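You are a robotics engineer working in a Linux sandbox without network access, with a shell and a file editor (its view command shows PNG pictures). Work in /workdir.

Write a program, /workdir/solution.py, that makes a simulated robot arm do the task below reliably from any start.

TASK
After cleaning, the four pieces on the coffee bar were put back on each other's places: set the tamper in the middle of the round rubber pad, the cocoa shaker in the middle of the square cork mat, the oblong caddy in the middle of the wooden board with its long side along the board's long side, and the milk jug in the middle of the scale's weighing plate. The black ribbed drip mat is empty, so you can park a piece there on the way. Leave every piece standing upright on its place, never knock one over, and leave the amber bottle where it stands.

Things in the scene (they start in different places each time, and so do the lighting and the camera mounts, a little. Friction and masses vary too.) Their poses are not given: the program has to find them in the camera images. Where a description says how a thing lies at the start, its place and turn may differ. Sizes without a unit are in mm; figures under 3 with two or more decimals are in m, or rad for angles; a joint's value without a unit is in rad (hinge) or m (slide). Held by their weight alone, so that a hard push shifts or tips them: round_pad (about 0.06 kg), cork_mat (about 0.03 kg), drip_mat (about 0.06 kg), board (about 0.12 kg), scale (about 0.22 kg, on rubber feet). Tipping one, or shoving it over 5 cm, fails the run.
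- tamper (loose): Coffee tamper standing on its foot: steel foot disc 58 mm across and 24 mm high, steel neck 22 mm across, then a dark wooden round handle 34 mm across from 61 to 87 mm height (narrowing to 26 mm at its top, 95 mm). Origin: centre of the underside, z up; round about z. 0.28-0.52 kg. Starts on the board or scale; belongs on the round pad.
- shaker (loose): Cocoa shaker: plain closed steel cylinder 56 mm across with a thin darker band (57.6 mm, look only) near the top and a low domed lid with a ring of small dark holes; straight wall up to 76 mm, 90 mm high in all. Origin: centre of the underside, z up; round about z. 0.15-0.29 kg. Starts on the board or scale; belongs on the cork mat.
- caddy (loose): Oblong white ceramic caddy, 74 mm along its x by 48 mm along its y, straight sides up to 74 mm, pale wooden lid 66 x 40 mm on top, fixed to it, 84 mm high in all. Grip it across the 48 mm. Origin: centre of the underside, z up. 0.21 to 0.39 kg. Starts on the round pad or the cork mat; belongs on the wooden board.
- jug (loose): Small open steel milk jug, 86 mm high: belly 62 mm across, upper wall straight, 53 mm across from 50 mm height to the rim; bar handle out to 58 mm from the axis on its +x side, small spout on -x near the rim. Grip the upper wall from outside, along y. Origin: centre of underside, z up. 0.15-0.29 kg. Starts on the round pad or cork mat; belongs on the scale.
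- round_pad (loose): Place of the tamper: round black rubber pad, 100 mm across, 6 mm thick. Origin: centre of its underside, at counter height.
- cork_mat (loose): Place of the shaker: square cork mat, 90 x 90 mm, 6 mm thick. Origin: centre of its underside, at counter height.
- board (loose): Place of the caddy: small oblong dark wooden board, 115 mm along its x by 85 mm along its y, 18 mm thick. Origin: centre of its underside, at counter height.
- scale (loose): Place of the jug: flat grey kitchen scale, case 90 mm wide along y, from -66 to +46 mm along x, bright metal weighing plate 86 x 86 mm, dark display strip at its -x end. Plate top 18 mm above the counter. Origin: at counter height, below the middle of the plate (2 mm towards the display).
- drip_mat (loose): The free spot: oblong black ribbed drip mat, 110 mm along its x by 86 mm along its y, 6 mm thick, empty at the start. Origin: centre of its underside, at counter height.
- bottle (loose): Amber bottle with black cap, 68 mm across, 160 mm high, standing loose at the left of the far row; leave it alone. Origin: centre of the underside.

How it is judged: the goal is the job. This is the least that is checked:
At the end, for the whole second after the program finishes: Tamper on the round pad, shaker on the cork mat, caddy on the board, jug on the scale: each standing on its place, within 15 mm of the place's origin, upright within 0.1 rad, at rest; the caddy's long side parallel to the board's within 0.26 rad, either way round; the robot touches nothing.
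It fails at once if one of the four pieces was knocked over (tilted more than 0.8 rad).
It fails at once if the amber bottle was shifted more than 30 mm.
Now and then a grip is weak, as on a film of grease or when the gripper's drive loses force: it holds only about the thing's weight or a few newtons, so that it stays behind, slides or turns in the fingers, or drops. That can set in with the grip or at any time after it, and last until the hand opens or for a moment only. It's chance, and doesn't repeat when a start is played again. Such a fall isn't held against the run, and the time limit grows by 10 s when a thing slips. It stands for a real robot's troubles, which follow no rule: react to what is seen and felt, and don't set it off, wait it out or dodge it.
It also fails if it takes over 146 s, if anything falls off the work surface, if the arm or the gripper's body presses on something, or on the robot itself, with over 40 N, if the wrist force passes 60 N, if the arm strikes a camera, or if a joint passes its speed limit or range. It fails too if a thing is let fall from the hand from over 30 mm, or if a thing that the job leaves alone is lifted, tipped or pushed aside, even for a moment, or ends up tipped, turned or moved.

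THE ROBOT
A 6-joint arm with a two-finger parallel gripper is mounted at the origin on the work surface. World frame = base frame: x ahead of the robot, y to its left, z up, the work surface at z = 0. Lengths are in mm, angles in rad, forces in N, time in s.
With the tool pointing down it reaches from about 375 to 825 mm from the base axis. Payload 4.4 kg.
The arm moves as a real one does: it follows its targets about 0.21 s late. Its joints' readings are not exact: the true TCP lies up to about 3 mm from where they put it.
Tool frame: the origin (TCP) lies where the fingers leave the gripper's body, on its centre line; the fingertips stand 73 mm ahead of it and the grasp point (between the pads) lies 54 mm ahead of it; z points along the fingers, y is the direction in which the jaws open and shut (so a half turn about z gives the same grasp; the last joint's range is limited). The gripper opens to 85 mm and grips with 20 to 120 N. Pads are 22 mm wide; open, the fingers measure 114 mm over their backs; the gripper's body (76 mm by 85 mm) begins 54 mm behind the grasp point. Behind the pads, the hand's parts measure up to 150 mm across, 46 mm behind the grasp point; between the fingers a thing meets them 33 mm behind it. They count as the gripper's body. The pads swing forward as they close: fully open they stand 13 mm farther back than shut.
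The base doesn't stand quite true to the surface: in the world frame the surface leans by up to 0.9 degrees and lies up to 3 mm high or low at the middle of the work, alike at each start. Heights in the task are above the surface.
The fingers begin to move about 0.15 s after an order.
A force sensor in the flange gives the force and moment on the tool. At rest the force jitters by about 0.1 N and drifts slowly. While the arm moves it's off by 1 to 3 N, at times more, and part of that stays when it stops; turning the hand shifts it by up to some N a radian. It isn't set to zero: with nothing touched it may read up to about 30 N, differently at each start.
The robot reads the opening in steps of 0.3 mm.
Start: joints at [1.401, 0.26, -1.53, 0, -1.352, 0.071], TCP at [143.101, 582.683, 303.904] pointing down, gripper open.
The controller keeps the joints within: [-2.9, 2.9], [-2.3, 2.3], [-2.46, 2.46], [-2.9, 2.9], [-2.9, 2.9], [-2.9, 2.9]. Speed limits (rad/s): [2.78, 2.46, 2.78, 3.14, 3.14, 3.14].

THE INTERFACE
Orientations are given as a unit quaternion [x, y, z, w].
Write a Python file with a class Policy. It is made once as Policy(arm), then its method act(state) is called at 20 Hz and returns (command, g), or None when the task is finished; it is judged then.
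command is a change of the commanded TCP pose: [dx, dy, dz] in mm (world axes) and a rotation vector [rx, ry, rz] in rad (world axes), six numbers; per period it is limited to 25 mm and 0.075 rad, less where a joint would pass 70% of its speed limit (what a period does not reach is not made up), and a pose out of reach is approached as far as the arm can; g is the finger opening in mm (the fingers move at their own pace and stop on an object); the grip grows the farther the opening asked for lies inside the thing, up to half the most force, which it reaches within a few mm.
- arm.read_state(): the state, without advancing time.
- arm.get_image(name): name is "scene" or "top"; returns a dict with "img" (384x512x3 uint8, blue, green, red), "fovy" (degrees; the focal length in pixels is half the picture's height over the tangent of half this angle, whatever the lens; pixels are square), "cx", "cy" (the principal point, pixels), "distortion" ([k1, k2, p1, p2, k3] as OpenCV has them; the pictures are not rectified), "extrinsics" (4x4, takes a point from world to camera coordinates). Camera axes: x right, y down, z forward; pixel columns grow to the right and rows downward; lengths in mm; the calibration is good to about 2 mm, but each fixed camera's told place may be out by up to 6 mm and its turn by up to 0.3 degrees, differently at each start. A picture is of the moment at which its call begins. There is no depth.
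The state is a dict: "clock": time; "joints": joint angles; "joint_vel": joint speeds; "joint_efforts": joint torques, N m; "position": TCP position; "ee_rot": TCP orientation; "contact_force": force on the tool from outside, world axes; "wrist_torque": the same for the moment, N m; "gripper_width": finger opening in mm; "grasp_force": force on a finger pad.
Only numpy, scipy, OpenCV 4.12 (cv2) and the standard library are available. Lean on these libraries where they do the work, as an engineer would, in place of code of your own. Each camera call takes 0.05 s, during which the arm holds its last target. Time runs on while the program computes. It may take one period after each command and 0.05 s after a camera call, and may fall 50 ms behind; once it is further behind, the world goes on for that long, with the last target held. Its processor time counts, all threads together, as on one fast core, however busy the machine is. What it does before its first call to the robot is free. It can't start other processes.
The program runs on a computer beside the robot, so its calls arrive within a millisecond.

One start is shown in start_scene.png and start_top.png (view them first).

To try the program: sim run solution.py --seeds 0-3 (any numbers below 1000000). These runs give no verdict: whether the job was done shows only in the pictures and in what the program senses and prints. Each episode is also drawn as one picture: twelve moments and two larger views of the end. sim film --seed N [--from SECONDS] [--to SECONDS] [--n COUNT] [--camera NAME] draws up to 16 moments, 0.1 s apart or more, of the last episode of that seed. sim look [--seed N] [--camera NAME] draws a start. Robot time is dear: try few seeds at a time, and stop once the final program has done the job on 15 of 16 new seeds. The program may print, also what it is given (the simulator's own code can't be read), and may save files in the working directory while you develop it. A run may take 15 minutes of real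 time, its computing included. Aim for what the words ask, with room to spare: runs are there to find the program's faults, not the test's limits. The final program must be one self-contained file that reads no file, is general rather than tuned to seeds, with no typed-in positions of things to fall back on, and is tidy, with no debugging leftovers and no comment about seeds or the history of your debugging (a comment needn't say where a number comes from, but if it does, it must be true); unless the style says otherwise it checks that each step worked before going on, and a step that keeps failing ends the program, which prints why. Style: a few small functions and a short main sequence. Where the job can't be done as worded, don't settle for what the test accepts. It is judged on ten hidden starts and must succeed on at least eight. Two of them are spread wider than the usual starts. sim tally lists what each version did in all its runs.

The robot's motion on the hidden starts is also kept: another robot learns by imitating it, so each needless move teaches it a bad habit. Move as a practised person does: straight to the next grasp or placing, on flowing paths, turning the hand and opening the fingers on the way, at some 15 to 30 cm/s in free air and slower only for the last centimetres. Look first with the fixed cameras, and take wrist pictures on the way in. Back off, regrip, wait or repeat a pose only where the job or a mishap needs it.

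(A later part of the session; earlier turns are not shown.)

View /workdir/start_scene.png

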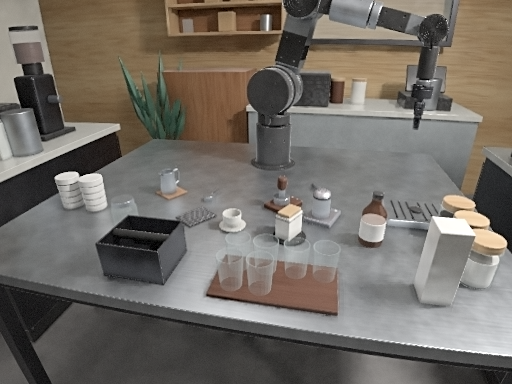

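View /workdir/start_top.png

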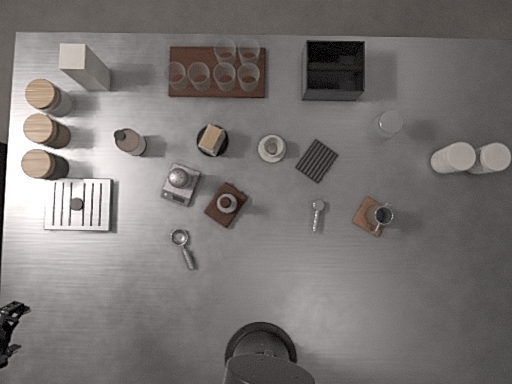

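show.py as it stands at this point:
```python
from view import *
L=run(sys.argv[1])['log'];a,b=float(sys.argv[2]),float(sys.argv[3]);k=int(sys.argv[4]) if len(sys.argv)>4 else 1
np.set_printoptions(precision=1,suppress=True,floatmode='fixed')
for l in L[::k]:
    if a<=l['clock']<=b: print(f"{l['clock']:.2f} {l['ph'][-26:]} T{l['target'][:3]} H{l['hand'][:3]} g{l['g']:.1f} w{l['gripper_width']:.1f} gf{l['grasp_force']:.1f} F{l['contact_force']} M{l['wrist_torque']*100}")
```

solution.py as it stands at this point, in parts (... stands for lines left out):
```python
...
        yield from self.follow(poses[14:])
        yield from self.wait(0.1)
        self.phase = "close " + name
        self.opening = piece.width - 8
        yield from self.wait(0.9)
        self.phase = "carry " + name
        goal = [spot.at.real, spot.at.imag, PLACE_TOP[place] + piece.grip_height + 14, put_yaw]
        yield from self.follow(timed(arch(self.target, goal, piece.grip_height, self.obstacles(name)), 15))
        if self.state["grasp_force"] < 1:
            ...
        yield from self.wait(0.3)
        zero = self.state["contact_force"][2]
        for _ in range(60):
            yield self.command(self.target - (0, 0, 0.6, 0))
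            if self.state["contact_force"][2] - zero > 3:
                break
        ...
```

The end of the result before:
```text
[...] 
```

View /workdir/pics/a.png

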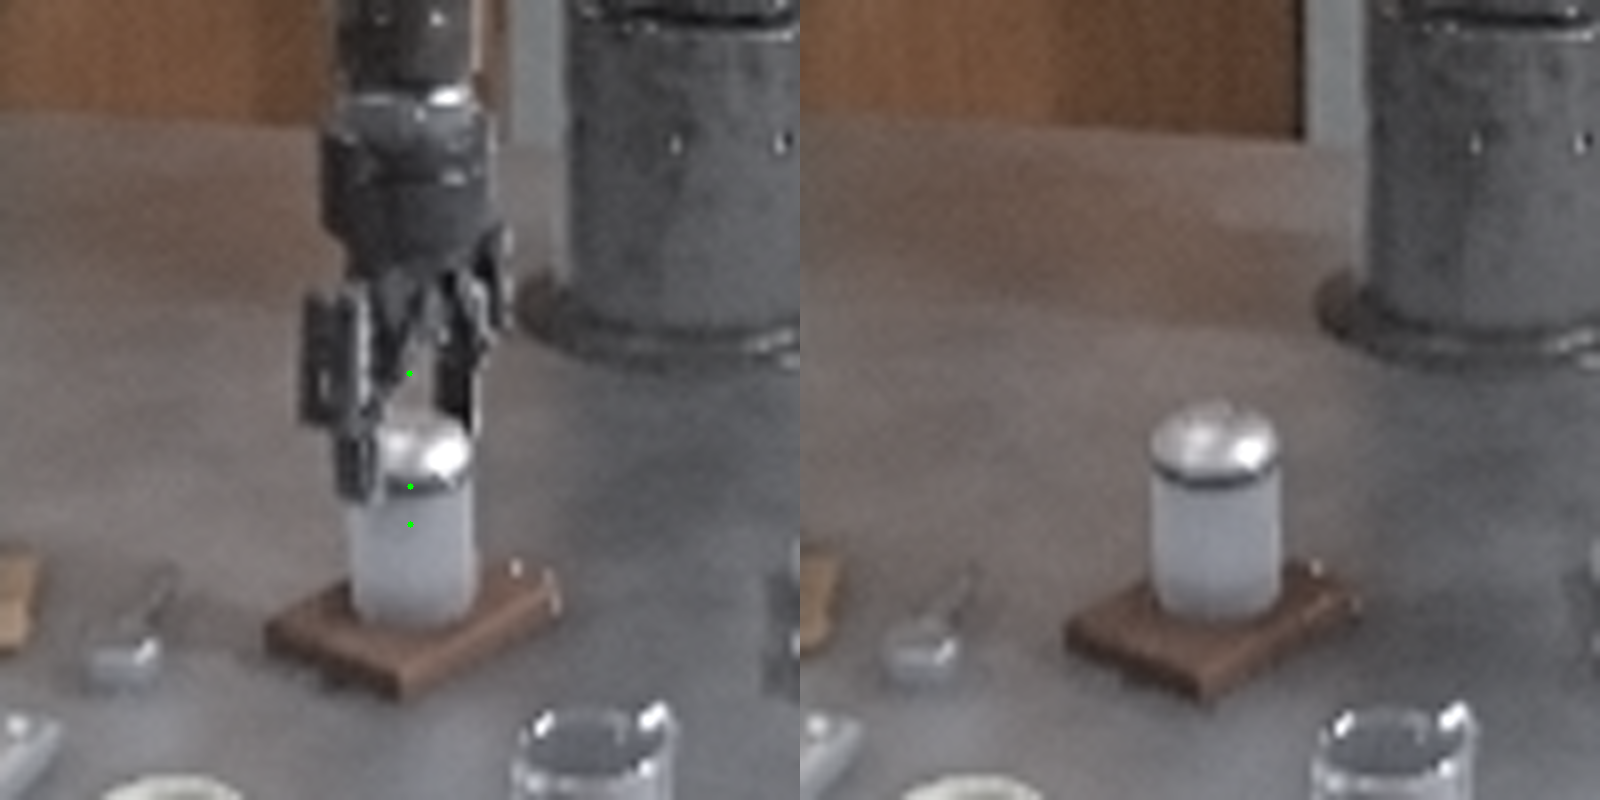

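```bash
cd /workdir; python3 - <<'E'
s=open('solution.py').read()
s=s.replace('''        self.opening = piece.width - 8
        yield from self.wait(0.9)
''','''        self.opening = piece.width + 2
        yield from self.wait(0.4)
        while self.state["grasp_force"] < 12 and self.opening > piece.width - 8:
            self.opening -= 0.25
            yield from self.wait(0.05)
        yield from self.wait(0.3)
''')
s=s.replace("piece.grip_height + 14, put","piece.grip_height + 9, put").replace("0, 0, 0.6, 0","0, 0, 0.4, 0")
open('solution.py','w').write(s)
E
(cat solution.py; echo EXTRA=1; cat tail.py) > dev.py; sim run dev.py --seeds 1; python3 show.py 1 4 22 | grep -v reach | cut -c1-150
```

```text
seed 1: ran (48.44 s, 1.04 s of it while the program computed)
  peaks (forces smoothed over 0.04 s; joint_speed as a share of its limit): {'wrist_N': 41.7, 'joint_speed': 0.35}
  printed:
    log 1
seed 1 drawn, picture: /workdir/pics/film_19_1.png
1 run
4.19 close shaker T[575.5 136.4  82.0] H[575.9 138.0  91.8] g58.0 w84.1 gf0.0 F[ 1.0 -7.6 -3.5] M[-7.8  0.9 -8.8]
4.34 close shaker T[575.5 136.4  82.0] H[574.9 137.7  83.7] g58.0 w84.1 gf0.0 F[ 0.7 -6.8 -3.4] M[-7.4  3.1 -7.1]
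4.39 close shaker T[575.5 136.4  82.0] H[575.0 137.6  83.3] g58.0 w84.1 gf0.0 F[ 0.4 -6.8 -3.2] M[-8.0  3.9 -6.7]
4.44 close shaker T[575.5 136.4  82.0] H[575.2 137.4  83.2] g58.0 w84.1 gf0.0 F[ 0.8 -7.2 -3.1] M[-8.7  3.1 -7.4]
4.49 close shaker T[575.5 136.4  82.0] H[575.5 137.2  83.2] g58.0 w78.4 gf0.0 F[ 1.0 -6.9 -3.1] M[-8.4  2.0 -7.7]
4.54 close shaker T[575.5 136.4  82.0] H[575.5 137.0  83.2] g58.0 w71.8 gf0.7 F[-0.7 -6.9 -2.4] M[-4.0 32.7 -7.4]
4.59 close shaker T[575.5 136.4  82.0] H[575.6 136.8  83.2] g58.0 w64.7 gf0.8 F[-0.8 -6.6 -1.9] M[-0.5 36.5 -7.4]
4.64 close shaker T[575.5 136.4  82.0] H[575.6 136.8  83.2] g58.0 w58.7 gf0.1 F[ 0.9 -7.1 -2.9] M[-7.0  4.5 -7.2]
4.69 close shaker T[575.5 136.4  82.0] H[575.6 136.7  83.2] g57.8 w58.1 gf0.9 F[-0.9 -6.4 -1.5] M[ 3.4 38.2 -8.2]
4.74 close shaker T[575.5 136.4  82.0] H[575.6 136.7  83.2] g57.5 w58.1 gf1.0 F[-0.8 -6.3 -1.3] M[ 8.0 43.1 -8.4]
4.79 close shaker T[575.5 136.4  82.0] H[575.8 136.8  83.2] g57.2 w58.1 gf0.8 F[-0.7 -6.8 -1.3] M[-6.8 38.3 -8.0]
4.84 close shaker T[575.5 136.4  82.0] H[576.0 136.8  83.2] g57.0 w58.1 gf0.7 F[-0.3 -6.9 -1.6] M[-5.5 33.5 -6.7]
4.89 close shaker T[575.5 136.4  82.0] H[576.0 136.8  83.2] g56.8 w57.9 gf0.8 F[-0.5 -6.2 -1.1] M[ 0.8 38.3 -7.9]
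4.94 close shaker T[575.5 136.4  82.0] H[576.0 136.9  83.2] g56.5 w57.6 gf0.9 F[-0.1 -6.3 -1.2] M[ 0.3 36.9 -7.2]
4.99 close shaker T[575.5 136.4  82.0] H[576.0 136.8  83.2] g56.2 w57.3 gf0.9 F[-0.7 -6.8 -1.2] M[ 1.2 38.4 -7.6]
5.04 close shaker T[575.5 136.4  82.0] H[576.0 136.8  83.2] g56.0 w57.1 gf0.9 F[-0.7 -6.5 -0.9] M[ 0.9 39.3 -7.6]
5.09 close shaker T[575.5 136.4  82.0] H[576.0 136.8  83.2] g55.8 w56.8 gf0.9 F[-0.7 -6.7 -1.0] M[-0.6 38.8 -8.0]
5.14 close shaker T[575.5 136.4  82.0] H[576.0 136.8  83.2] g55.5 w56.5 gf0.9 F[-0.4 -6.7 -0.9] M[ 0.6 38.8 -8.2]
5.19 close shaker T[575.5 136.4  82.0] H[576.0 136.9  83.2] g55.2 w56.2 gf0.9 F[-0.7 -6.6 -0.8] M[ 0.1 39.1 -7.4]
5.24 close shaker T[575.5 136.4  82.0] H[576.0 136.8  83.2] g55.0 w56.0 gf1.9 F[-0.9 -6.4 -0.1] M[-0.9 40.1 -7.6]
5.29 close shaker T[575.5 136.4  82.0] H[576.0 136.9  83.2] g54.8 w56.0 gf5.7 F[-1.7 -6.4  3.7] M[ 1.8 64.7 -8.0]
5.34 close shaker T[575.5 136.4  82.0] H[576.0 136.8  83.3] g54.5 w55.7 gf10.4 F[-2.3 -6.3  7.5] M[ 3.4 90.2 -7.7]
5.39 close shaker T[575.5 136.4  82.0] H[576.0 136.8  83.3] g54.5 w55.7 gf15.8 F[-3.3 -6.3 11.2] M[  4.6 112.9  -7.7]
5.44 close shaker T[575.5 136.4  82.0] H[576.1 136.9  83.3] g54.5 w55.4 gf21.5 F[-3.9 -6.5 15.2] M[  3.9 132.1  -7.5]
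5.49 close shaker T[575.5 136.4  82.0] H[576.1 136.9  83.3] g54.5 w55.4 gf27.5 F[-4.5 -6.5 18.2] M[  3.0 149.4  -7.8]
5.54 close shaker T[575.5 136.4  82.0] H[576.1 136.9  83.4] g54.5 w55.1 gf33.5 F[-5.1 -6.3 22.2] M[  3.2 167.6  -7.7]
5.59 close shaker T[575.5 136.4  82.0] H[576.1 136.9  83.3] g54.5 w55.1 gf33.6 F[-5.3 -6.5 21.9] M[  2.8 167.4  -7.1]
5.64 close shaker T[575.5 136.4  82.0] H[576.1 136.9  83.3] g54.5 w55.1 gf33.6 F[-5.3 -6.5 21.8] M[  3.2 167.3  -6.5]
5.69 carry shaker T[575.5 136.4  83.0] H[576.0 136.9  83.3] g54.5 w55.1 gf33.6 F[-5.5 -6.7 22.1] M[  2.3 167.2  -6.7]
5.74 carry shaker T[575.5 136.4  86.0] H[576.1 136.9  83.4] g54.5 w55.1 gf33.6 F[-5.6 -6.5 22.0] M[  2.4 166.3  -7.4]
5.79 carry shaker T[575.5 136.4  90.9] H[576.1 136.9  83.4] g54.5 w55.1 gf33.6 F[-5.6 -6.7 21.8] M[  3.3 166.7  -7.9]
5.84 carry shaker T[575.5 136.4  97.8] H[576.1 136.9  83.3] g54.5 w55.1 gf33.6 F[-5.1 -6.8 22.1] M[  2.7 167.3  -7.3]
5.89 carry shaker T[575.5 136.4 106.6] H[576.1 136.9  83.3] g54.5 w55.1 gf33.6 F[-5.6 -6.5 21.8] M[  3.0 166.5  -8.3]
5.94 carry shaker T[575.5 136.3 117.3] H[576.1 136.9  83.5] g54.5 w55.1 gf33.3 F[-1.3 -6.6  1.2] M[-1.8 67.9 -5.6]
5.99 carry shaker T[575.6 135.4 129.7] H[575.4 136.6  84.5] g54.5 w55.1 gf34.2 F[ 0.7 -7.1 -5.2] M[-4.2 -5.8 -6.7]
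6.04 carry shaker T[575.8 132.4 140.5] H[573.0 135.9  86.9] g54.5 w55.1 gf34.2 F[ 2.0 -7.3 -5.6] M[-6.8 -0.9 -9.2]
6.09 carry shaker T[576.3 126.1 149.3] H[570.3 135.0  91.4] g54.5 w55.1 gf34.2 F[ 0.8 -6.2 -7.0] M[-6.9  8.5 -7.2]
6.14 carry shaker T[577.0 116.5 157.5] H[569.0 134.3  98.9] g54.5 w55.1 gf34.2 F[ 0.5 -6.3 -6.6] M[-8.4  9.7 -7.4]
6.19 carry shaker T[577.8 105.3 165.5] H[569.6 133.5 109.1] g54.5 w55.1 gf34.2 F[ 0.7 -5.1 -6.1] M[-3.8  5.2 -6.6]
6.24 carry shaker T[578.7  93.9 173.3] H[571.2 131.7 120.7] g54.5 w55.1 gf34.2 F[ 0.7 -5.2 -4.4] M[ 0.6  1.1 -7.4]
6.29 carry shaker T[579.5  82.6 181.1] H[573.0 128.1 132.4] g54.5 w55.1 gf34.2 F[ 1.8 -5.8 -4.9] M[ 2.1  0.7 -6.6]
6.34 carry shaker T[580.4  71.2 188.9] H[574.6 122.3 143.2] g54.5 w55.1 gf34.2 F[ 0.1 -5.9 -5.7] M[ 0.6  1.4 -7.7]
6.39 carry shaker T[581.2  59.8 196.7] H[575.8 114.4 152.9] g54.5 w55.1 gf34.2 F[ 0.5 -4.8 -4.4] M[ 0.2  1.1 -5.5]
6.44 carry shaker T[582.1  48.3 204.2] H[576.5 104.9 161.6] g54.5 w55.1 gf34.2 F[ 2.0 -5.8 -4.5] M[-3.5  1.8 -7.0]
6.49 carry shaker T[583.0  35.9 210.3] H[577.2  94.5 169.6] g54.5 w55.1 gf34.2 F[ 1.5 -7.1 -5.6] M[-4.4  1.2 -8.8]
6.54 carry shaker T[584.0  22.6 213.8] H[577.9  83.7 177.3] g54.5 w55.1 gf34.2 F[ 0.9 -5.5 -5.2] M[-6.5  2.4 -6.6]
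6.59 carry shaker T[585.1   9.0 215.4] H[578.6  72.5 184.8] g54.5 w55.1 gf34.2 F[ 0.8 -6.8 -5.3] M[-7.0  3.6 -7.6]
6.64 carry shaker T[586.1  -4.8 216.2] H[579.6  61.1 192.0] g54.5 w55.1 gf34.2 F[ 0.5 -6.7 -4.8] M[-5.3  3.1 -6.6]
6.69 carry shaker T[587.1 -18.5 216.7] H[580.9  49.2 198.7] g54.5 w55.1 gf34.2 F[ 0.1 -7.5 -3.3] M[-6.0  2.5 -6.6]
6.74 carry shaker T[588.2 -32.3 216.8] H[582.2  36.9 204.3] g54.5 w55.1 gf34.2 F[ 1.1 -7.6 -3.3] M[-5.7  2.3 -6.5]
6.79 carry shaker T[589.2 -46.1 216.6] H[583.5  24.1 208.6] g54.5 w55.1 gf34.2 F[ 0.7 -6.4 -5.7] M[-6.8  2.6 -7.2]
6.84 carry shaker T[590.2 -59.8 216.1] H[584.6  10.9 211.6] g54.5 w55.1 gf34.2 F[ 1.1 -5.6 -6.5] M[-6.9  3.0 -7.6]
6.89 carry shaker T[591.3 -73.6 215.2] H[585.5  -2.5 213.8] g54.5 w55.1 gf34.2 F[ 1.2 -7.4 -5.2] M[-7.0  3.2 -6.9]
6.94 carry shaker T[592.3 -87.3 214.1] H[586.5 -16.1 215.9] g54.5 w55.1 gf34.2 F[ 0.4 -5.7 -4.1] M[-6.4  3.0 -7.3]
6.99 carry shaker T[ 593.3 -101.0  212.7] H[587.5 -29.7 217.6] g54.5 w55.1 gf34.2 F[ 1.2 -6.7 -4.8] M[-6.1  3.2 -7.5]
7.04 carry shaker T[ 594.3 -114.7  210.9] H[588.5 -43.4 218.7] g54.5 w55.1 gf34.2 F[ 1.8 -6.0 -4.9] M[-7.1  3.4 -6.8]
7.09 carry shaker T[ 595.3 -128.1  208.1] H[589.6 -57.1 219.0] g54.5 w55.1 gf34.2 F[ 0.9 -6.0 -4.5] M[-7.1  3.2 -6.9]
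7.14 carry shaker T[ 596.2 -139.8  203.1] H[590.6 -70.7 218.6] g54.5 w55.1 gf34.2 F[ 1.0 -5.4 -4.4] M[-6.7  3.7 -7.2]
7.19 carry shaker T[ 597.0 -150.3  195.1] H[591.5 -84.4 217.5] g54.5 w55.1 gf34.2 F[ 0.8 -6.3 -4.9] M[-7.4  2.6 -8.8]
7.24 carry shaker T[ 597.7 -160.0  185.3] H[592.2 -97.9 215.9] g54.5 w55.1 gf34.2 F[ 0.7 -7.4 -5.7] M[-8.5  2.5 -6.0]
7.29 carry shaker T[ 598.4 -169.4  175.1] H[ 592.5 -111.0  213.3] g54.5 w55.1 gf34.2 F[ 1.5 -8.5 -4.5] M[-9.7  0.0 -7.1]
7.34 carry shaker T[ 599.1 -178.7  165.0] H[ 592.6 -123.5  209.7] g54.5 w55.1 gf34.2 F[-0.5 -7.1 -3.9] M[-9.2  8.3 -8.3]
7.39 carry shaker T[ 599.8 -187.5  154.4] H[ 593.9 -135.2  204.4] g54.5 w55.1 gf34.2 F[ 0.6 -7.8 -4.3] M[-10.8   0.8  -6.9]
7.44 carry shaker T[ 600.3 -193.9  143.6] H[ 595.0 -146.2  197.5] g54.5 w55.1 gf34.2 F[ 0.8 -6.3 -3.2] M[-9.4  1.0 -5.7]
7.49 carry shaker T[ 600.5 -197.1  131.7] H[ 595.7 -156.5  189.2] g54.5 w55.1 gf34.2 F[ 1.3 -7.3 -3.2] M[-8.2  1.7 -6.4]
7.54 carry shaker T[ 600.6 -198.0  118.5] H[ 596.2 -166.1  179.9] g54.5 w55.1 gf34.2 F[ 0.2 -7.1 -4.0] M[-10.4   2.8  -7.4]
7.59 carry shaker T[ 600.6 -198.1  107.0] H[ 596.7 -174.9  169.8] g54.5 w55.1 gf34.2 F[ 0.8 -7.5 -4.9] M[-11.8   2.8  -8.4]
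7.64 carry shaker T[ 600.6 -198.1   97.5] H[ 597.3 -182.4  159.1] g54.5 w55.1 gf34.2 F[-0.2 -7.9 -4.1] M[-11.9   4.7  -8.2]
7.69 carry shaker T[ 600.6 -198.1   90.0] H[ 598.6 -188.4  148.5] g54.5 w55.1 gf34.2 F[ 0.4 -8.4 -4.9] M[-12.7   5.6  -6.7]
7.74 carry shaker T[ 600.6 -198.1   84.4] H[ 600.5 -192.8  138.2] g54.5 w55.1 gf34.2 F[ 0.7 -8.6 -2.8] M[-11.6   3.1  -8.4]
7.79 carry shaker T[ 600.6 -198.1   80.7] H[ 602.1 -195.6  128.2] g54.5 w55.1 gf34.2 F[ 0.7 -8.2 -3.7] M[-12.3  -1.3  -7.8]
7.84 carry shaker T[ 600.6 -198.1   79.0] H[ 602.8 -197.1  118.2] g54.5 w55.1 gf34.2 F[ 0.8 -6.0 -4.3] M[-10.0  -0.6  -7.6]
7.89 touch shaker T[ 600.6 -198.1   79.0] H[ 602.7 -197.8  108.8] g54.5 w55.1 gf34.2 F[ 1.3 -7.0 -5.3] M[-8.9  1.6 -8.0]
7.94 touch shaker T[ 600.6 -198.1   79.0] H[ 602.1 -198.0  100.3] g54.5 w55.1 gf34.2 F[ 2.2 -7.5 -3.8] M[-7.0 -0.0 -8.4]
7.99 touch shaker T[ 600.6 -198.1   79.0] H[ 601.3 -197.7   93.2] g54.5 w55.1 gf34.2 F[ 1.0 -6.5 -4.1] M[-6.4  2.1 -7.8]
8.04 touch shaker T[ 600.6 -198.1   79.0] H[ 600.5 -197.5   88.0] g54.5 w55.1 gf34.2 F[ 0.2 -7.0 -5.5] M[-4.3  3.1 -8.3]
8.09 touch shaker T[ 600.6 -198.1   79.0] H[ 600.0 -197.4   84.6] g54.5 w55.1 gf34.2 F[ 0.8 -6.8 -5.0] M[-5.0  4.3 -6.7]
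8.14 touch shaker T[ 600.6 -198.1   79.0] H[ 600.2 -197.4   82.8] g54.5 w55.1 gf34.2 F[ 1.4 -6.5 -4.7] M[-5.5  3.0 -7.1]
8.19 touch shaker T[ 600.6 -198.1   78.6] H[ 600.6 -197.6   82.3] g54.5 w55.1 gf34.2 F[ 1.2 -6.3 -4.8] M[-5.9  1.7 -7.4]
8.24 touch shaker T[ 600.6 -198.1   78.2] H[ 601.1 -197.7   82.3] g54.5 w55.1 gf34.2 F[ 0.8 -6.5 -4.6] M[-6.4  1.9 -6.6]
8.29 touch shaker T[ 600.6 -198.1   77.8] H[ 601.3 -197.7   82.3] g54.5 w55.1 gf34.2 F[ 0.5 -6.8 -4.1] M[-6.5  2.5 -7.0]
8.34 touch shaker T[ 600.6 -198.1   77.4] H[ 601.6 -197.8   82.3] g54.5 w55.1 gf34.2 F[ 1.3 -7.4 -4.5] M[-6.5  3.0 -7.6]
8.39 touch shaker T[ 600.6 -198.1   77.0] H[ 601.8 -197.9   82.4] g54.5 w55.1 gf34.2 F[ 0.8 -7.2 -4.4] M[-7.1  2.4 -7.0]
8.44 touch shaker T[ 600.6 -198.1   76.6] H[ 602.0 -197.9   82.2] g54.5 w55.1 gf34.2 F[ 0.5 -6.7 -4.7] M[-7.1  3.1 -6.6]
8.49 touch shaker T[ 600.6 -198.1   76.2] H[ 602.0 -197.9   81.7] g54.5 w55.1 gf34.2 F[ 1.2 -6.8 -4.5] M[-5.7  3.6 -7.6]
8.54 touch shaker T[ 600.6 -198.1   75.8] H[ 602.0 -197.9   80.9] g54.5 w55.1 gf34.2 F[ 0.7 -6.7 -4.7] M[-6.8  2.4 -7.1]
8.59 touch shaker T[ 600.6 -198.1   75.4] H[ 601.9 -197.9   80.0] g54.5 w55.1 gf34.2 F[ 1.1 -6.7 -4.3] M[-6.2  0.6 -7.0]
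8.64 touch shaker T[ 600.6 -198.1   75.0] H[ 601.4 -197.8   78.8] g54.5 w55.1 gf34.2 F[ 0.6 -7.0 -4.4] M[-5.8  2.6 -7.3]
8.69 touch shaker T[ 600.6 -198.1   74.6] H[ 601.0 -197.7   77.7] g54.5 w55.1 gf34.2 F[ 0.9 -7.1 -4.9] M[-5.9  2.6 -7.8]
8.74 touch shaker T[ 600.6 -198.1   74.2] H[ 600.5 -197.6   76.6] g54.5 w55.1 gf34.2 F[ 1.4 -7.1 -4.9] M[-6.3  2.8 -7.3]
8.79 touch shaker T[ 600.6 -198.1   73.8] H[ 600.3 -197.5   75.9] g54.5 w55.1 gf34.2 F[ 1.3 -6.3 -4.7] M[-6.1  3.6 -7.6]
8.84 touch shaker T[ 600.6 -198.1   73.4] H[ 600.3 -197.5   75.4] g54.5 w55.1 gf34.2 F[ 1.1 -7.0 -4.2] M[-6.2  1.7 -7.5]
8.89 touch shaker T[ 600.6 -198.1   73.0] H[ 600.4 -197.5   75.1] g54.5 w55.1 gf34.2 F[ 1.0 -7.2 -4.3] M[-6.0  2.6 -7.2]
8.94 touch shaker T[ 600.6 -198.1   72.6] H[ 600.6 -197.6   75.0] g54.5 w55.1 gf34.2 F[ 0.7 -7.1 -4.4] M[-5.9  2.3 -7.9]
8.99 touch shaker T[ 600.6 -198.1   72.2] H[ 600.7 -197.6   74.8] g54.5 w55.1 gf34.2 F[ 1.0 -6.4 -4.7] M[-4.3  1.8 -7.5]
9.04 touch shaker T[ 600.6 -198.1   71.8] H[ 600.7 -197.9   74.5] g54.5 w55.1 gf34.2 F[ 1.1 -7.0 -4.8] M[-7.3  2.8 -7.4]
9.09 touch shaker T[ 600.6 -198.1   71.4] H[ 600.8 -198.1   74.4] g54.5 w55.1 gf34.2 F[ 1.2 -7.2 -4.7] M[-7.2  2.4 -9.3]
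9.14 touch shaker T[ 600.6 -198.1   71.0] H[ 600.9 -198.2   74.1] g54.5 w55.1 gf34.2 F[ 1.2 -7.0 -4.2] M[-6.9  2.2 -7.0]
9.19 touch shaker T[ 600.6 -198.1   70.6] H[ 600.9 -198.3   73.7] g54.5 w55.1 gf34.2 F[ 1.3 -7.2 -4.0] M[-6.1  2.1 -7.4]
9.24 touch shaker T[ 600.6 -198.1   70.2] H[ 601.0 -198.3   73.3] g54.5 w55.1 gf34.2 F[ 1.2 -6.7 -4.4] M[-5.8  2.3 -7.8]
9.29 touch shaker T[ 600.6 -198.1   69.8] H[ 601.0 -198.3   72.9] g54.5 w55.1 gf34.2 F[ 1.0 -6.0 -4.2] M[-6.7  1.4 -6.7]
9.34 touch shaker T[ 600.6 -198.1   69.4] H[ 600.8 -198.3   72.3] g54.5 w55.1 gf34.2 F[ 0.8 -7.0 -4.3] M[-6.4  1.3 -7.1]
9.39 touch shaker T[ 600.6 -198.1   69.0] H[ 600.5 -198.2   71.6] g54.5 w55.1 gf34.2 F[ 0.8 -6.9 -4.9] M[-6.2  2.3 -7.5]
9.44 touch shaker T[ 600.6 -198.1   68.6] H[ 600.2 -198.1   70.9] g54.5 w55.1 gf34.2 F[ 0.9 -7.1 -4.5] M[-6.6  2.5 -8.7]
9.49 touch shaker T[ 600.6 -198.1   68.2] H[ 600.2 -198.1   70.4] g54.5 w55.1 gf34.2 F[ 1.3 -6.9 -4.9] M[-6.7  3.5 -7.7]
9.54 touch shaker T[ 600.6 -198.1   67.8] H[ 600.2 -198.1   70.1] g54.5 w55.1 gf34.2 F[ 1.3 -6.7 -4.6] M[-5.7  2.7 -7.1]
9.59 touch shaker T[ 600.6 -198.1   67.4] H[ 600.2 -198.1   69.7] g54.5 w55.1 gf34.2 F[ 1.3 -6.7 -4.2] M[-6.1  1.0 -7.7]
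9.64 touch shaker T[ 600.6 -198.1   67.0] H[ 600.3 -198.1   69.4] g54.5 w55.1 gf34.2 F[ 1.3 -7.0 -4.3] M[-6.0  2.0 -7.8]
9.69 touch shaker T[ 600.6 -198.1   66.6] H[ 600.4 -198.2   69.1] g54.5 w55.1 gf34.2 F[ 1.8 -6.6 -4.1] M[-6.3  2.1 -7.5]
9.74 touch shaker T[ 600.6 -198.1   66.2] H[ 600.5 -198.2   68.8] g54.5 w55.1 gf34.2 F[ 1.3 -6.8 -3.5] M[-6.2  1.3 -7.3]
9.79 touch shaker T[ 600.6 -198.1   65.8] H[ 600.6 -198.2   68.5] g54.5 w55.1 gf34.2 F[ 0.8 -7.1 -4.0] M[-6.2  2.1 -6.1]
9.84 touch shaker T[ 600.6 -198.1   65.4] H[ 600.7 -198.2   68.2] g54.5 w55.1 gf34.2 F[ 0.8 -6.9 -4.0] M[-6.1  3.0 -6.3]
9.89 touch shaker T[ 600.6 -198.1   65.0] H[ 600.8 -198.2   67.8] g54.5 w55.1 gf34.2 F[ 0.9 -7.0 -4.6] M[-6.7  2.6 -6.0]
9.94 touched shaker T[ 600.6 -198.1   65.0] H[ 600.8 -198.3   67.6] g54.5 w55.1 gf36.2 F[-1.3 -9.2 14.4] M[-42.3  65.7  -5.1]
9.99 touched shaker T[ 600.6 -198.1   65.0] H[ 600.8 -198.3   67.5] g54.5 w55.1 gf37.2 F[-3.3 -9.3 25.6] M[-38.6 108.7  -7.1]
10.04 touched shaker T[ 600.6 -198.1   65.0] H[ 600.9 -198.3   67.6] g54.5 w55.1 gf37.3 F[-4.4 -9.1 26.6] M[-32.3 143.5  -8.7]
10.09 touched shaker T[ 600.6 -198.1   65.0] H[ 600.9 -198.3   67.5] g54.5 w55.1 gf37.4 F[-5.6 -8.3 27.4] M[-25.9 168.1  -8.8]
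10.14 touched shaker T[ 600.6 -198.1   65.0] H[ 600.9 -198.3   67.6] g54.5 w55.1 gf37.4 F[-5.2 -8.2 27.3] M[-14.9 163.0  -8.3]
10.19 touched shaker T[ 600.6 -198.1   65.0] H[ 601.0 -198.3   67.6] g54.5 w55.1 gf37.5 F[-5.2 -6.6 27.7] M[  5.9 170.4  -7.8]
10.24 open shaker T[ 600.6 -198.1   65.0] H[ 601.0 -198.4   67.6] g84.0 w55.1 gf37.5 F[-5.2 -6.6 27.9] M[ 10.7 172.6  -7.4]
10.39 open shaker T[ 600.6 -198.1   65.0] H[ 601.1 -198.3   67.6] g84.0 w55.1 gf37.5 F[-5.3 -6.4 27.6] M[ 16.3 174.6  -7.4]
10.44 open shaker T[ 600.6 -198.1   65.0] H[ 601.1 -198.3   67.6] g84.0 w55.1 gf37.5 F[-4.9 -6.4 28.1] M[ 17.1 175.5  -5.7]
10.49 open shaker T[ 600.6 -198.1   65.0] H[ 601.1 -198.3   67.5] g84.0 w55.1 gf37.5 F[-5.4 -6.3 27.7] M[ 16.6 175.8  -6.5]
10.54 open shaker T[ 600.6 -198.1   65.0] H[ 601.4 -198.4   67.2] g84.0 w60.9 gf0.0 F[ 1.4 -7.3 -2.3] M[-10.4  -2.0  -6.5]
< truncated 76 characters >0 gf0.0 F[ 1.4 -6.9 -2.9] M[-7.6  1.1 -7.6]
10.64 open shaker T[ 600.6 -198.1   65.0] H[ 600.8 -198.2   66.0] g84.0 w74.8 gf0.0 F[ 1.3 -7.4 -3.1] M[-7.9  2.7 -7.1]
10.69 open shaker T[ 600.6 -198.1   65.0] H[ 600.6 -198.1   65.5] g84.0 w81.4 gf0.0 F[ 1.1 -7.3 -3.1] M[-7.8  1.9 -7.9]
10.74 open shaker T[ 600.6 -198.1   65.0] H[ 600.4 -198.2   65.2] g84.0 w83.8 gf0.0 F[ 1.7 -7.2 -2.9] M[-7.9  2.7 -8.2]
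10.79 open shaker T[ 600.6 -198.1   65.0] H[ 600.4 -198.1   65.1] g84.0 w84.1 gf0.0 F[ 1.5 -7.3 -2.7] M[-7.3  2.3 -8.2]
10.84 open shaker T[ 600.6 -198.1   65.0] H[ 600.3 -198.1   65.0] g84.0 w84.1 gf0.0 F[ 1.5 -7.3 -2.9] M[-7.3  2.1 -8.3]
10.89 open shaker T[ 600.6 -198.1   65.0] H[ 600.3 -198.1   64.9] g84.0 w84.1 gf0.0 F[ 1.5 -7.0 -2.8] M[-6.6  1.7 -8.1]
10.94 open shaker T[ 600.6 -198.1   65.0] H[ 600.4 -198.1   65.0] g84.0 w84.1 gf0.0 F[ 1.5 -7.1 -2.5] M[-8.1  1.7 -8.4]
10.99 open shaker T[ 600.6 -198.1   65.0] H[ 600.4 -198.1   65.0] g84.0 w84.1 gf0.0 F[ 1.9 -7.2 -3.0] M[-7.4  1.5 -8.6]
14.09 close jug T[396.4 257.1  75.0] H[398.9 256.8  88.7] g55.0 w81.1 gf0.0 F[-2.4 -6.5 -3.1] M[ -2.8   6.3 -11.7]
14.24 close jug T[396.4 257.1  75.0] H[396.8 256.1  77.8] g55.0 w81.1 gf0.0 F[-2.7 -6.8 -2.8] M[ -3.5   6.8 -11.9]
14.29 close jug T[396.4 257.1  75.0] H[396.9 256.4  77.1] g55.0 w81.1 gf0.0 F[-3.1 -6.6 -2.7] M[ -3.1   6.6 -12.6]
14.34 close jug T[396.4 257.1  75.0] H[397.0 256.9  77.1] g55.0 w81.1 gf0.0 F[-3.4 -7.1 -2.7] M[ -2.9   7.2 -13.5]
14.39 close jug T[396.4 257.1  75.0] H[397.2 257.2  77.0] g55.0 w75.3 gf0.0 F[-3.1 -7.3 -3.0] M[ -2.3   6.1 -12.8]
14.44 close jug T[396.4 257.1  75.0] H[397.2 257.4  77.0] g55.0 w68.5 gf0.0 F[-3.4 -7.0 -3.7] M[ -2.0   7.6 -12.7]
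14.49 close jug T[396.4 257.1  75.0] H[397.1 257.6  76.9] g55.0 w61.4 gf0.0 F[-3.1 -7.1 -2.8] M[ -2.4   7.1 -13.0]
14.54 close jug T[396.4 257.1  75.0] H[397.1 257.6  76.9] g55.0 w55.7 gf14.8 F[-3.5 -7.4 16.9] M[-28.6  14.1 -13.1]
14.59 close jug T[396.4 257.1  75.0] H[397.1 257.6  76.9] g55.0 w55.4 gf20.1 F[ -4.0 -10.0  24.3] M[-70.4  22.7 -13.6]
14.64 close jug T[396.4 257.1  75.0] H[397.1 257.6  76.9] g55.0 w55.4 gf20.1 F[ -4.1 -10.0  24.6] M[-72.3  19.9 -13.4]
14.69 close jug T[396.4 257.1  75.0] H[397.1 257.6  76.9] g55.0 w55.4 gf20.1 F[ -4.0 -10.4  24.2] M[-73.7  20.5 -13.1]
14.74 close jug T[396.4 257.1  75.0] H[397.1 257.6  76.9] g55.0 w55.4 gf20.1 F[ -4.2 -10.3  24.8] M[-73.2  20.6 -14.0]
14.79 close jug T[396.4 257.1  75.0] H[397.1 257.6  76.9] g55.0 w55.4 gf20.1 F[ -3.9 -10.4  24.5] M[-72.6  20.3 -14.1]
14.84 close jug T[396.4 257.1  75.0] H[397.1 257.6  76.9] g55.0 w55.4 gf20.1 F[ -3.9 -10.3  24.7] M[-73.0  20.2 -12.6]
14.89 carry jug T[396.4 257.1  76.0] H[397.1 257.6  76.9] g55.0 w55.4 gf20.1 F[ -3.9 -10.2  24.2] M[-73.3  20.3 -13.6]
14.94 carry jug T[396.4 257.1  79.0] H[397.1 257.6  76.9] g55.0 w55.4 gf20.1 F[ -4.1 -10.1  24.4] M[-72.5  20.7 -13.1]
14.99 carry jug T[396.4 257.1  83.8] H[397.1 257.6  76.9] g55.0 w55.4 gf20.1 F[-3.9 -9.9 24.5] M[-72.1  19.3 -13.9]
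15.04 carry jug T[396.4 257.1  90.6] H[397.1 257.6  76.9] g55.0 w55.4 gf20.1 F[ -3.8 -10.2  24.6] M[-72.9  20.6 -13.5]
15.09 carry jug T[396.4 257.1  99.3] H[397.1 257.6  76.9] g55.0 w55.4 gf20.0 F[ -4.1 -10.6  22.0] M[-76.5  22.2 -14.4]
15.14 carry jug T[396.4 257.1 110.0] H[397.1 257.7  77.3] g55.0 w55.4 gf19.5 F[-2.5 -5.9 -5.8] M[ 15.7   3.2 -12.9]
15.19 carry jug T[396.5 257.0 122.4] H[396.2 257.0  78.7] g55.0 w55.4 gf19.9 F[-2.2 -6.8 -6.5] M[  1.5   1.5 -12.3]
15.24 carry jug T[397.3 256.5 134.0] H[394.1 255.3  81.4] g55.0 w55.4 gf19.9 F[-2.2 -6.5 -6.5] M[ -1.5   6.9 -10.6]
15.29 carry jug T[400.0 254.6 143.1] H[391.9 253.6  86.1] g55.0 w55.4 gf19.9 F[-3.8 -6.9 -6.8] M[ -5.7  12.1 -11.9]
15.34 carry jug T[405.5 250.6 149.2] H[391.0 252.9  93.4] g55.0 w55.4 gf19.9 F[-2.9 -7.9 -7.1] M[ -4.0  12.1 -11.8]
15.39 carry jug T[413.8 244.8 152.9] H[391.2 253.1 103.2] g55.0 w55.4 gf19.9 F[-2.8 -7.5 -5.4] M[ -3.9  11.3 -11.5]
15.44 carry jug T[423.9 237.6 155.6] H[392.5 254.0 114.3] g55.0 w55.4 gf19.9 F[-3.2 -7.3 -4.4] M[  0.8  13.7 -12.3]
15.49 carry jug T[435.0 229.7 157.9] H[395.1 254.6 125.6] g55.0 w55.4 gf19.9 F[-3.7 -6.7 -4.8] M[  5.5  15.6 -11.9]
15.54 carry jug T[446.1 221.9 159.7] H[399.5 253.8 135.7] g55.0 w55.4 gf19.9 F[-4.3 -5.9 -4.6] M[  8.1  16.8 -12.0]
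15.59 carry jug T[457.2 214.0 161.1] H[405.8 250.8 144.2] g55.0 w55.4 gf19.9 F[-4.8 -6.1 -4.6] M[  5.2  17.9 -12.7]
15.64 carry jug T[468.4 206.0 162.0] H[414.1 246.0 150.9] g55.0 w55.4 gf19.9 F[-4.5 -6.5 -5.2] M[  4.0  14.8 -12.3]
15.69 carry jug T[479.6 198.1 162.3] H[423.6 240.1 156.3] g55.0 w55.4 gf19.9 F[-3.5 -6.3 -5.5] M[  1.7  10.8 -12.4]
15.74 carry jug T[490.8 190.1 162.1] H[433.8 233.2 160.1] g55.0 w55.4 gf19.9 F[-3.6 -5.2 -5.4] M[ -1.0  10.8 -11.7]
15.79 carry jug T[502.0 182.2 161.2] H[444.2 225.8 162.6] g55.0 w55.4 gf19.9 F[-3.1 -6.3 -4.9] M[ -2.3   9.7 -12.2]
15.84 carry jug T[513.1 174.3 159.8] H[454.9 218.1 163.9] g55.0 w55.4 gf19.9 F[-3.4 -7.5 -5.1] M[ -1.8  10.6 -13.1]
15.89 carry jug T[524.2 166.4 158.0] H[465.6 210.2 164.3] g55.0 w55.4 gf19.9 F[-3.4 -6.9 -6.0] M[ -2.0  11.0 -12.5]
15.94 carry jug T[535.3 158.6 155.7] H[476.5 202.3 164.1] g55.0 w55.4 gf19.9 F[-1.7 -7.6 -4.8] M[ -3.3   9.5 -13.1]
15.99 carry jug T[545.6 151.3 153.1] H[487.4 194.4 163.5] g55.0 w55.4 gf19.9 F[-3.3 -7.4 -4.7] M[ -2.5   8.2 -13.4]
16.04 carry jug T[554.0 145.4 149.5] H[498.4 186.6 162.5] g55.0 w55.4 gf19.9 F[-3.1 -7.0 -5.9] M[ -2.9   9.0 -12.6]
16.09 carry jug T[559.7 141.3 143.6] H[509.5 178.8 161.2] g55.0 w55.4 gf19.9 F[-4.2 -7.9 -5.5] M[ -3.3   7.8 -12.5]
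16.14 carry jug T[562.5 139.3 134.7] H[520.3 171.1 159.5] g55.0 w55.4 gf19.9 F[-3.9 -7.3 -5.1] M[ -3.9   5.7 -12.6]
16.19 carry jug T[563.3 138.7 123.8] H[530.4 163.7 157.2] g55.0 w55.4 gf19.9 F[-2.9 -7.2 -4.9] M[ -4.6   1.7 -12.8]
16.24 carry jug T[563.5 138.6 114.4] H[539.0 156.9 154.0] g55.0 w55.4 gf19.9 F[-2.1 -5.5 -4.4] M[ -5.1  -1.8 -11.0]
16.29 carry jug T[563.5 138.6 106.9] H[546.0 151.2 149.2] g55.0 w55.4 gf19.9 F[-2.7 -7.4 -3.5] M[-10.1   8.0 -12.9]
16.34 carry jug T[563.5 138.6 101.3] H[552.2 147.4 142.7] g55.0 w55.4 gf19.9 F[-2.2 -7.6 -3.4] M[ -6.7  -3.4 -13.5]
16.39 carry jug T[563.5 138.6  97.7] H[556.1 144.6 134.7] g55.0 w55.4 gf19.9 F[-1.6 -6.5 -4.2] M[ -5.3  -1.8 -11.8]
16.44 carry jug T[563.5 138.6  96.0] H[558.3 142.8 126.2] g55.0 w55.4 gf19.9 F[-3.3 -6.7 -5.1] M[ -6.8   9.7 -11.3]
16.49 touch jug T[563.5 138.6  96.0] H[560.3 142.1 118.8] g55.0 w55.4 gf19.9 F[-3.2 -6.9 -5.0] M[ -4.2   5.6 -12.1]
16.54 touch jug T[563.5 138.6  96.0] H[562.0 141.8 112.7] g55.0 w55.4 gf19.9 F[-3.3 -7.2 -5.1] M[ -2.4   5.0 -11.5]
16.59 touch jug T[563.5 138.6  96.0] H[563.3 141.6 108.0] g55.0 w55.4 gf19.9 F[-3.0 -6.5 -5.2] M[ -1.3   5.9 -12.3]
16.64 touch jug T[563.5 138.6  96.0] H[564.0 141.4 104.4] g55.0 w55.4 gf19.9 F[-2.2 -6.9 -4.8] M[ -1.2   4.6 -11.8]
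16.69 touch jug T[563.5 138.6  96.0] H[564.1 141.1 102.0] g55.0 w55.4 gf19.9 F[-2.4 -7.4 -4.6] M[ -2.8   7.1 -12.8]
16.74 touch jug T[563.5 138.6  96.0] H[564.0 140.7 100.4] g55.0 w55.4 gf19.9 F[-2.7 -6.5 -4.6] M[ -2.0   7.5 -12.0]
16.79 touch jug T[563.5 138.6  95.6] H[563.9 140.3  99.7] g55.0 w55.4 gf19.9 F[-2.9 -7.1 -4.6] M[ -2.8   8.2 -12.4]
16.84 touch jug T[563.5 138.6  95.2] H[563.9 140.0  99.3] g55.0 w55.4 gf19.9 F[-2.8 -6.8 -4.9] M[ -2.0   7.3 -12.1]
16.89 touch jug T[563.5 138.6  94.8] H[563.9 139.7  99.1] g55.0 w55.4 gf19.9 F[-2.6 -6.8 -4.7] M[ -3.0   9.1 -12.2]
16.94 touch jug T[563.5 138.6  94.4] H[564.1 139.6  99.0] g55.0 w55.4 gf19.9 F[-3.0 -6.8 -4.3] M[ -3.2   8.1 -12.7]
16.99 touch jug T[563.5 138.6  94.0] H[564.3 139.5  99.0] g55.0 w55.4 gf19.9 F[-3.2 -7.0 -4.6] M[ -1.6   7.6 -13.5]
17.04 touch jug T[563.5 138.6  93.6] H[564.5 139.5  98.8] g55.0 w55.4 gf19.9 F[-3.2 -7.2 -4.5] M[ -1.8   7.0 -12.6]
17.09 touch jug T[563.5 138.6  93.2] H[564.5 139.4  98.3] g55.0 w55.4 gf19.9 F[-3.1 -7.0 -4.7] M[ -3.4   7.7 -12.4]
17.14 touch jug T[563.5 138.6  92.8] H[564.4 139.3  97.6] g55.0 w55.4 gf19.9 F[-3.1 -6.5 -4.5] M[ -2.3   6.7 -12.4]
17.19 touch jug T[563.5 138.6  92.4] H[564.2 139.2  96.7] g55.0 w55.4 gf19.9 F[-2.8 -5.9 -5.2] M[ -2.3   7.8 -12.2]
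17.24 touch jug T[563.5 138.6  92.0] H[563.9 139.1  95.7] g55.0 w55.4 gf19.9 F[-2.7 -6.8 -5.0] M[ -1.7   7.5 -11.9]
17.29 touch jug T[563.5 138.6  91.6] H[563.7 138.9  94.7] g55.0 w55.4 gf19.9 F[-2.7 -7.4 -4.7] M[ -2.1   7.5 -13.1]
17.34 touch jug T[563.5 138.6  91.2] H[563.5 138.9  93.8] g55.0 w55.4 gf19.9 F[-2.7 -7.3 -5.9] M[ -2.5   8.9 -12.7]
17.39 touch jug T[563.5 138.6  90.8] H[563.4 138.8  93.2] g55.0 w55.4 gf19.9 F[-2.4 -7.3 -5.2] M[ -2.4   7.5 -12.8]
17.44 touch jug T[563.5 138.6  90.4] H[563.4 138.8  92.7] g55.0 w55.4 gf19.9 F[-2.7 -7.0 -4.6] M[ -2.2   7.2 -12.2]
17.49 touch jug T[563.5 138.6  90.0] H[563.5 138.8  92.3] g55.0 w55.4 gf19.9 F[-2.3 -7.0 -4.6] M[ -1.9   7.6 -13.0]
17.54 touch jug T[563.5 138.6  89.6] H[563.5 138.8  92.0] g55.0 w55.4 gf19.9 F[-2.9 -6.8 -4.5] M[ -2.4   6.7 -12.3]
17.59 touch jug T[563.5 138.6  89.2] H[563.5 138.9  91.8] g55.0 w55.4 gf19.9 F[-2.5 -6.6 -4.5] M[ -2.0   6.9 -12.3]
17.64 touch jug T[563.5 138.6  88.8] H[563.6 138.9  91.5] g55.0 w55.4 gf19.9 F[-2.9 -6.8 -4.8] M[ -1.8   7.4 -11.4]
17.69 touch jug T[563.5 138.6  88.4] H[563.6 138.9  91.2] g55.0 w55.4 gf19.9 F[-2.7 -6.4 -5.0] M[ -1.4   7.6 -12.5]
17.74 touch jug T[563.5 138.6  88.0] H[563.7 138.9  90.9] g55.0 w55.4 gf19.9 F[-2.8 -6.0 -4.7] M[ -1.6   7.3 -11.6]
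17.79 touch jug T[563.5 138.6  87.6] H[563.7 138.9  90.5] g55.0 w55.4 gf19.9 F[-2.7 -6.3 -4.5] M[ -2.0   7.4 -11.0]
17.84 touch jug T[563.5 138.6  87.2] H[563.6 138.9  90.0] g55.0 w55.4 gf19.9 F[-2.7 -6.1 -4.2] M[ -2.3   6.2 -11.4]
17.89 touch jug T[563.5 138.6  86.8] H[563.6 138.9  89.5] g55.0 w55.4 gf19.9 F[-2.6 -6.4 -4.0] M[ -2.4   6.4 -10.7]
17.94 touch jug T[563.5 138.6  86.4] H[563.6 138.9  89.1] g55.0 w55.4 gf19.9 F[-2.8 -6.7 -4.3] M[ -2.0   7.3 -12.1]
17.99 touch jug T[563.5 138.6  86.0] H[563.6 138.9  88.6] g55.0 w55.4 gf19.9 F[-3.1 -6.7 -4.7] M[ -2.8   7.9 -11.8]
18.04 touch jug T[563.5 138.6  85.6] H[563.5 138.8  88.2] g55.0 w55.4 gf19.9 F[-3.1 -6.6 -4.7] M[ -2.3   7.6 -12.0]
18.09 touch jug T[563.5 138.6  85.2] H[563.5 138.9  87.7] g55.0 w55.4 gf19.9 F[-2.6 -7.2 -4.4] M[ -2.1   7.3 -12.5]
18.14 touched jug T[563.5 138.6  85.2] H[563.5 138.9  87.4] g55.0 w55.4 gf20.6 F[-4.3 -8.3  2.1] M[-14.2  37.3 -13.1]
18.19 touched jug T[563.5 138.6  85.2] H[563.5 138.8  87.2] g55.0 w55.4 gf21.7 F[-5.6 -8.8 16.0] M[-23.3  56.5 -13.5]
18.24 touched jug T[563.5 138.6  85.2] H[563.6 138.8  87.1] g55.0 w55.4 gf22.1 F[-7.3 -9.3 21.5] M[-36.9  87.9 -14.9]
18.29 touched jug T[563.5 138.6  85.2] H[563.6 138.8  87.1] g55.0 w55.4 gf22.2 F[ -8.3 -10.0  21.8] M[-46.4 105.9 -14.7]
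18.34 touched jug T[563.5 138.6  85.2] H[563.6 138.9  87.1] g55.0 w55.4 gf22.2 F[ -8.9 -10.0  22.4] M[-52.9 119.3 -14.7]
18.39 touched jug T[563.5 138.6  85.2] H[563.7 138.8  87.2] g55.0 w55.4 gf22.3 F[ -9.3 -10.5  22.4] M[-58.4 127.0 -14.5]
18.44 open jug T[563.5 138.6  85.2] H[563.7 138.9  87.1] g81.0 w55.4 gf22.3 F[-10.0 -10.3  23.2] M[-61.6 133.4 -13.7]
18.59 open jug T[563.5 138.6  85.2] H[563.7 138.9  87.1] g81.0 w55.4 gf22.3 F[-10.4 -10.6  23.2] M[-66.6 140.0 -14.1]
18.64 open jug T[563.5 138.6  85.2] H[563.7 138.9  87.1] g81.0 w55.4 gf22.3 F[-10.2 -10.8  23.4] M[-67.3 141.2 -14.3]
18.69 open jug T[563.5 138.6  85.2] H[563.7 138.9  87.2] g81.0 w55.4 gf22.3 F[-10.1 -10.8  23.0] M[-67.4 141.5 -14.7]
18.74 open jug T[563.5 138.6  85.2] H[564.1 139.1  87.0] g81.0 w61.2 gf0.0 F[-2.4 -7.4 -1.9] M[ -1.2   1.9 -12.6]
18.79 open jug T[563.5 138.6  85.2] H[564.3 139.1  86.7] g81.0 w68.2 gf0.0 F[-2.8 -7.2 -2.8] M[ -1.3   5.9 -12.5]
18.84 open jug T[563.5 138.6  85.2] H[564.1 139.0  86.4] g81.0 w75.1 gf0.0 F[-2.8 -7.1 -2.8] M[ -1.9   5.7 -13.5]
18.89 open jug T[563.5 138.6  85.2] H[564.0 139.0  86.2] g81.0 w80.5 gf0.0 F[-2.9 -7.5 -2.6] M[ -2.2   5.6 -13.8]
18.94 open jug T[563.5 138.6  85.2] H[564.0 139.0  86.0] g81.0 w81.1 gf0.0 F[-2.7 -7.8 -2.7] M[ -3.1   7.0 -13.1]
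18.99 open jug T[563.5 138.6  85.2] H[563.9 139.0  85.8] g81.0 w81.1 gf0.0 F[-2.5 -7.5 -2.8] M[ -2.0   6.3 -14.0]
19.04 open jug T[563.5 138.6  85.2] H[563.9 138.9  85.7] g81.0 w81.1 gf0.0 F[-2.5 -7.9 -2.8] M[ -2.1   5.2 -12.5]
19.09 open jug T[563.5 138.6  85.2] H[563.6 138.9  85.5] g81.0 w81.1 gf0.0 F[-2.5 -7.8 -2.9] M[ -2.5   5.6 -13.4]
19.14 open jug T[563.5 138.6  85.2] H[563.3 138.8  85.2] g81.0 w81.1 gf0.0 F[-2.6 -7.7 -2.7] M[ -2.5   6.6 -13.3]
19.19 open jug T[563.5 138.6  85.2] H[563.1 138.7  85.0] g81.0 w81.1 gf0.0 F[-2.7 -7.2 -2.7] M[ -2.7   6.4 -13.0]
20.89 close tamper T[537.9 -56.8  90.0] H[539.4 -56.4 102.8] g36.0 w62.0 gf0.0 F[-3.4 -8.8 -3.6] M[ -2.3   6.3 -13.8]
21.04 close tamper T[537.9 -56.8  90.0] H[537.4 -56.3  91.5] g36.0 w62.0 gf0.0 F[-3.4 -7.3 -3.1] M[ -2.1   7.4 -12.8]
21.09 close tamper T[537.9 -56.8  90.0] H[537.7 -56.3  91.2] g36.0 w62.0 gf0.0 F[-2.5 -7.5 -2.6] M[ -3.1   4.7 -12.2]
21.14 close tamper T[537.9 -56.8  90.0] H[538.0 -56.4  91.1] g36.0 w62.0 gf0.0 F[-2.8 -7.4 -3.3] M[ -2.2   6.3 -13.8]
21.19 close tamper T[537.9 -56.8  90.0] H[538.2 -56.3  91.0] g36.0 w56.2 gf0.0 F[-2.3 -7.1 -3.2] M[ -2.7   6.2 -13.4]
21.24 close tamper T[537.9 -56.8  90.0] H[538.3 -56.4  90.9] g36.0 w48.9 gf0.0 F[-2.2 -7.3 -3.0] M[ -2.7   6.3 -12.8]
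21.29 close tamper T[537.9 -56.8  90.0] H[538.3 -56.3  90.8] g36.0 w41.2 gf0.0 F[-2.3 -6.9 -3.0] M[ -2.6   6.2 -12.4]
21.34 close tamper T[537.9 -56.8  90.0] H[538.1 -56.4  90.6] g36.0 w36.3 gf0.0 F[-2.9 -6.9 -3.2] M[ -2.3   6.7 -12.2]
21.39 close tamper T[537.9 -56.8  90.0] H[538.0 -56.4  90.5] g35.8 w36.0 gf0.0 F[-2.9 -7.1 -2.8] M[ -2.1   5.8 -12.2]
21.44 close tamper T[537.9 -56.8  90.0] H[538.0 -56.4  90.4] g35.5 w36.0 gf0.0 F[-3.0 -7.1 -2.9] M[ -1.3   6.7 -13.2]
21.49 close tamper T[537.9 -56.8  90.0] H[537.9 -56.3  90.3] g35.2 w36.0 gf0.0 F[-3.0 -6.9 -2.8] M[ -2.3   6.2 -12.4]
21.54 close tamper T[537.9 -56.8  90.0] H[537.9 -56.4  90.3] g35.0 w36.0 gf0.0 F[-2.7 -7.0 -2.7] M[ -2.3   5.9 -12.3]
21.59 close tamper T[537.9 -56.8  90.0] H[537.9 -56.3  90.3] g34.8 w35.8 gf0.0 F[-2.5 -6.9 -2.6] M[ -2.8   6.0 -12.8]
21.64 close tamper T[537.9 -56.8  90.0] H[537.9 -56.4  90.3] g34.5 w35.5 gf0.0 F[-2.6 -6.7 -2.4] M[ -3.3   6.0 -12.7]
21.69 close tamper T[537.9 -56.8  90.0] H[537.9 -56.4  90.3] g34.2 w35.2 gf0.0 F[-2.9 -6.6 -2.5] M[ -1.9   5.6 -11.7]
21.74 close tamper T[537.9 -56.8  90.0] H[537.9 -56.4  90.3] g34.0 w34.9 gf0.0 F[-3.1 -7.0 -2.8] M[ -2.4   6.6 -11.6]
21.79 close tamper T[537.9 -56.8  90.0] H[537.9 -56.4  90.3] g33.8 w34.7 gf0.5 F[-2.5 -7.5 -2.2] M[-18.9   5.1 -12.6]
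21.84 close tamper T[537.9 -56.8  90.0] H[537.9 -56.4  90.3] g33.5 w34.4 gf0.4 F[-3.0 -7.7 -1.8] M[-19.3   5.6 -12.0]
21.89 close tamper T[537.9 -56.8  90.0] H[537.9 -56.3  90.2] g33.2 w34.4 gf0.4 F[-2.7 -7.9 -2.1] M[-18.1   4.5 -12.6]
21.94 close tamper T[537.9 -56.8  90.0] H[537.9 -56.4  90.3] g33.0 w34.1 gf0.4 F[-2.8 -8.1 -1.9] M[-18.3   4.3 -13.2]
21.99 close tamper T[537.9 -56.8  90.0] H[537.9 -56.4  90.3] g32.8 w33.9 gf1.5 F[-2.9 -7.9 -0.8] M[-17.2   6.9 -12.1]
```

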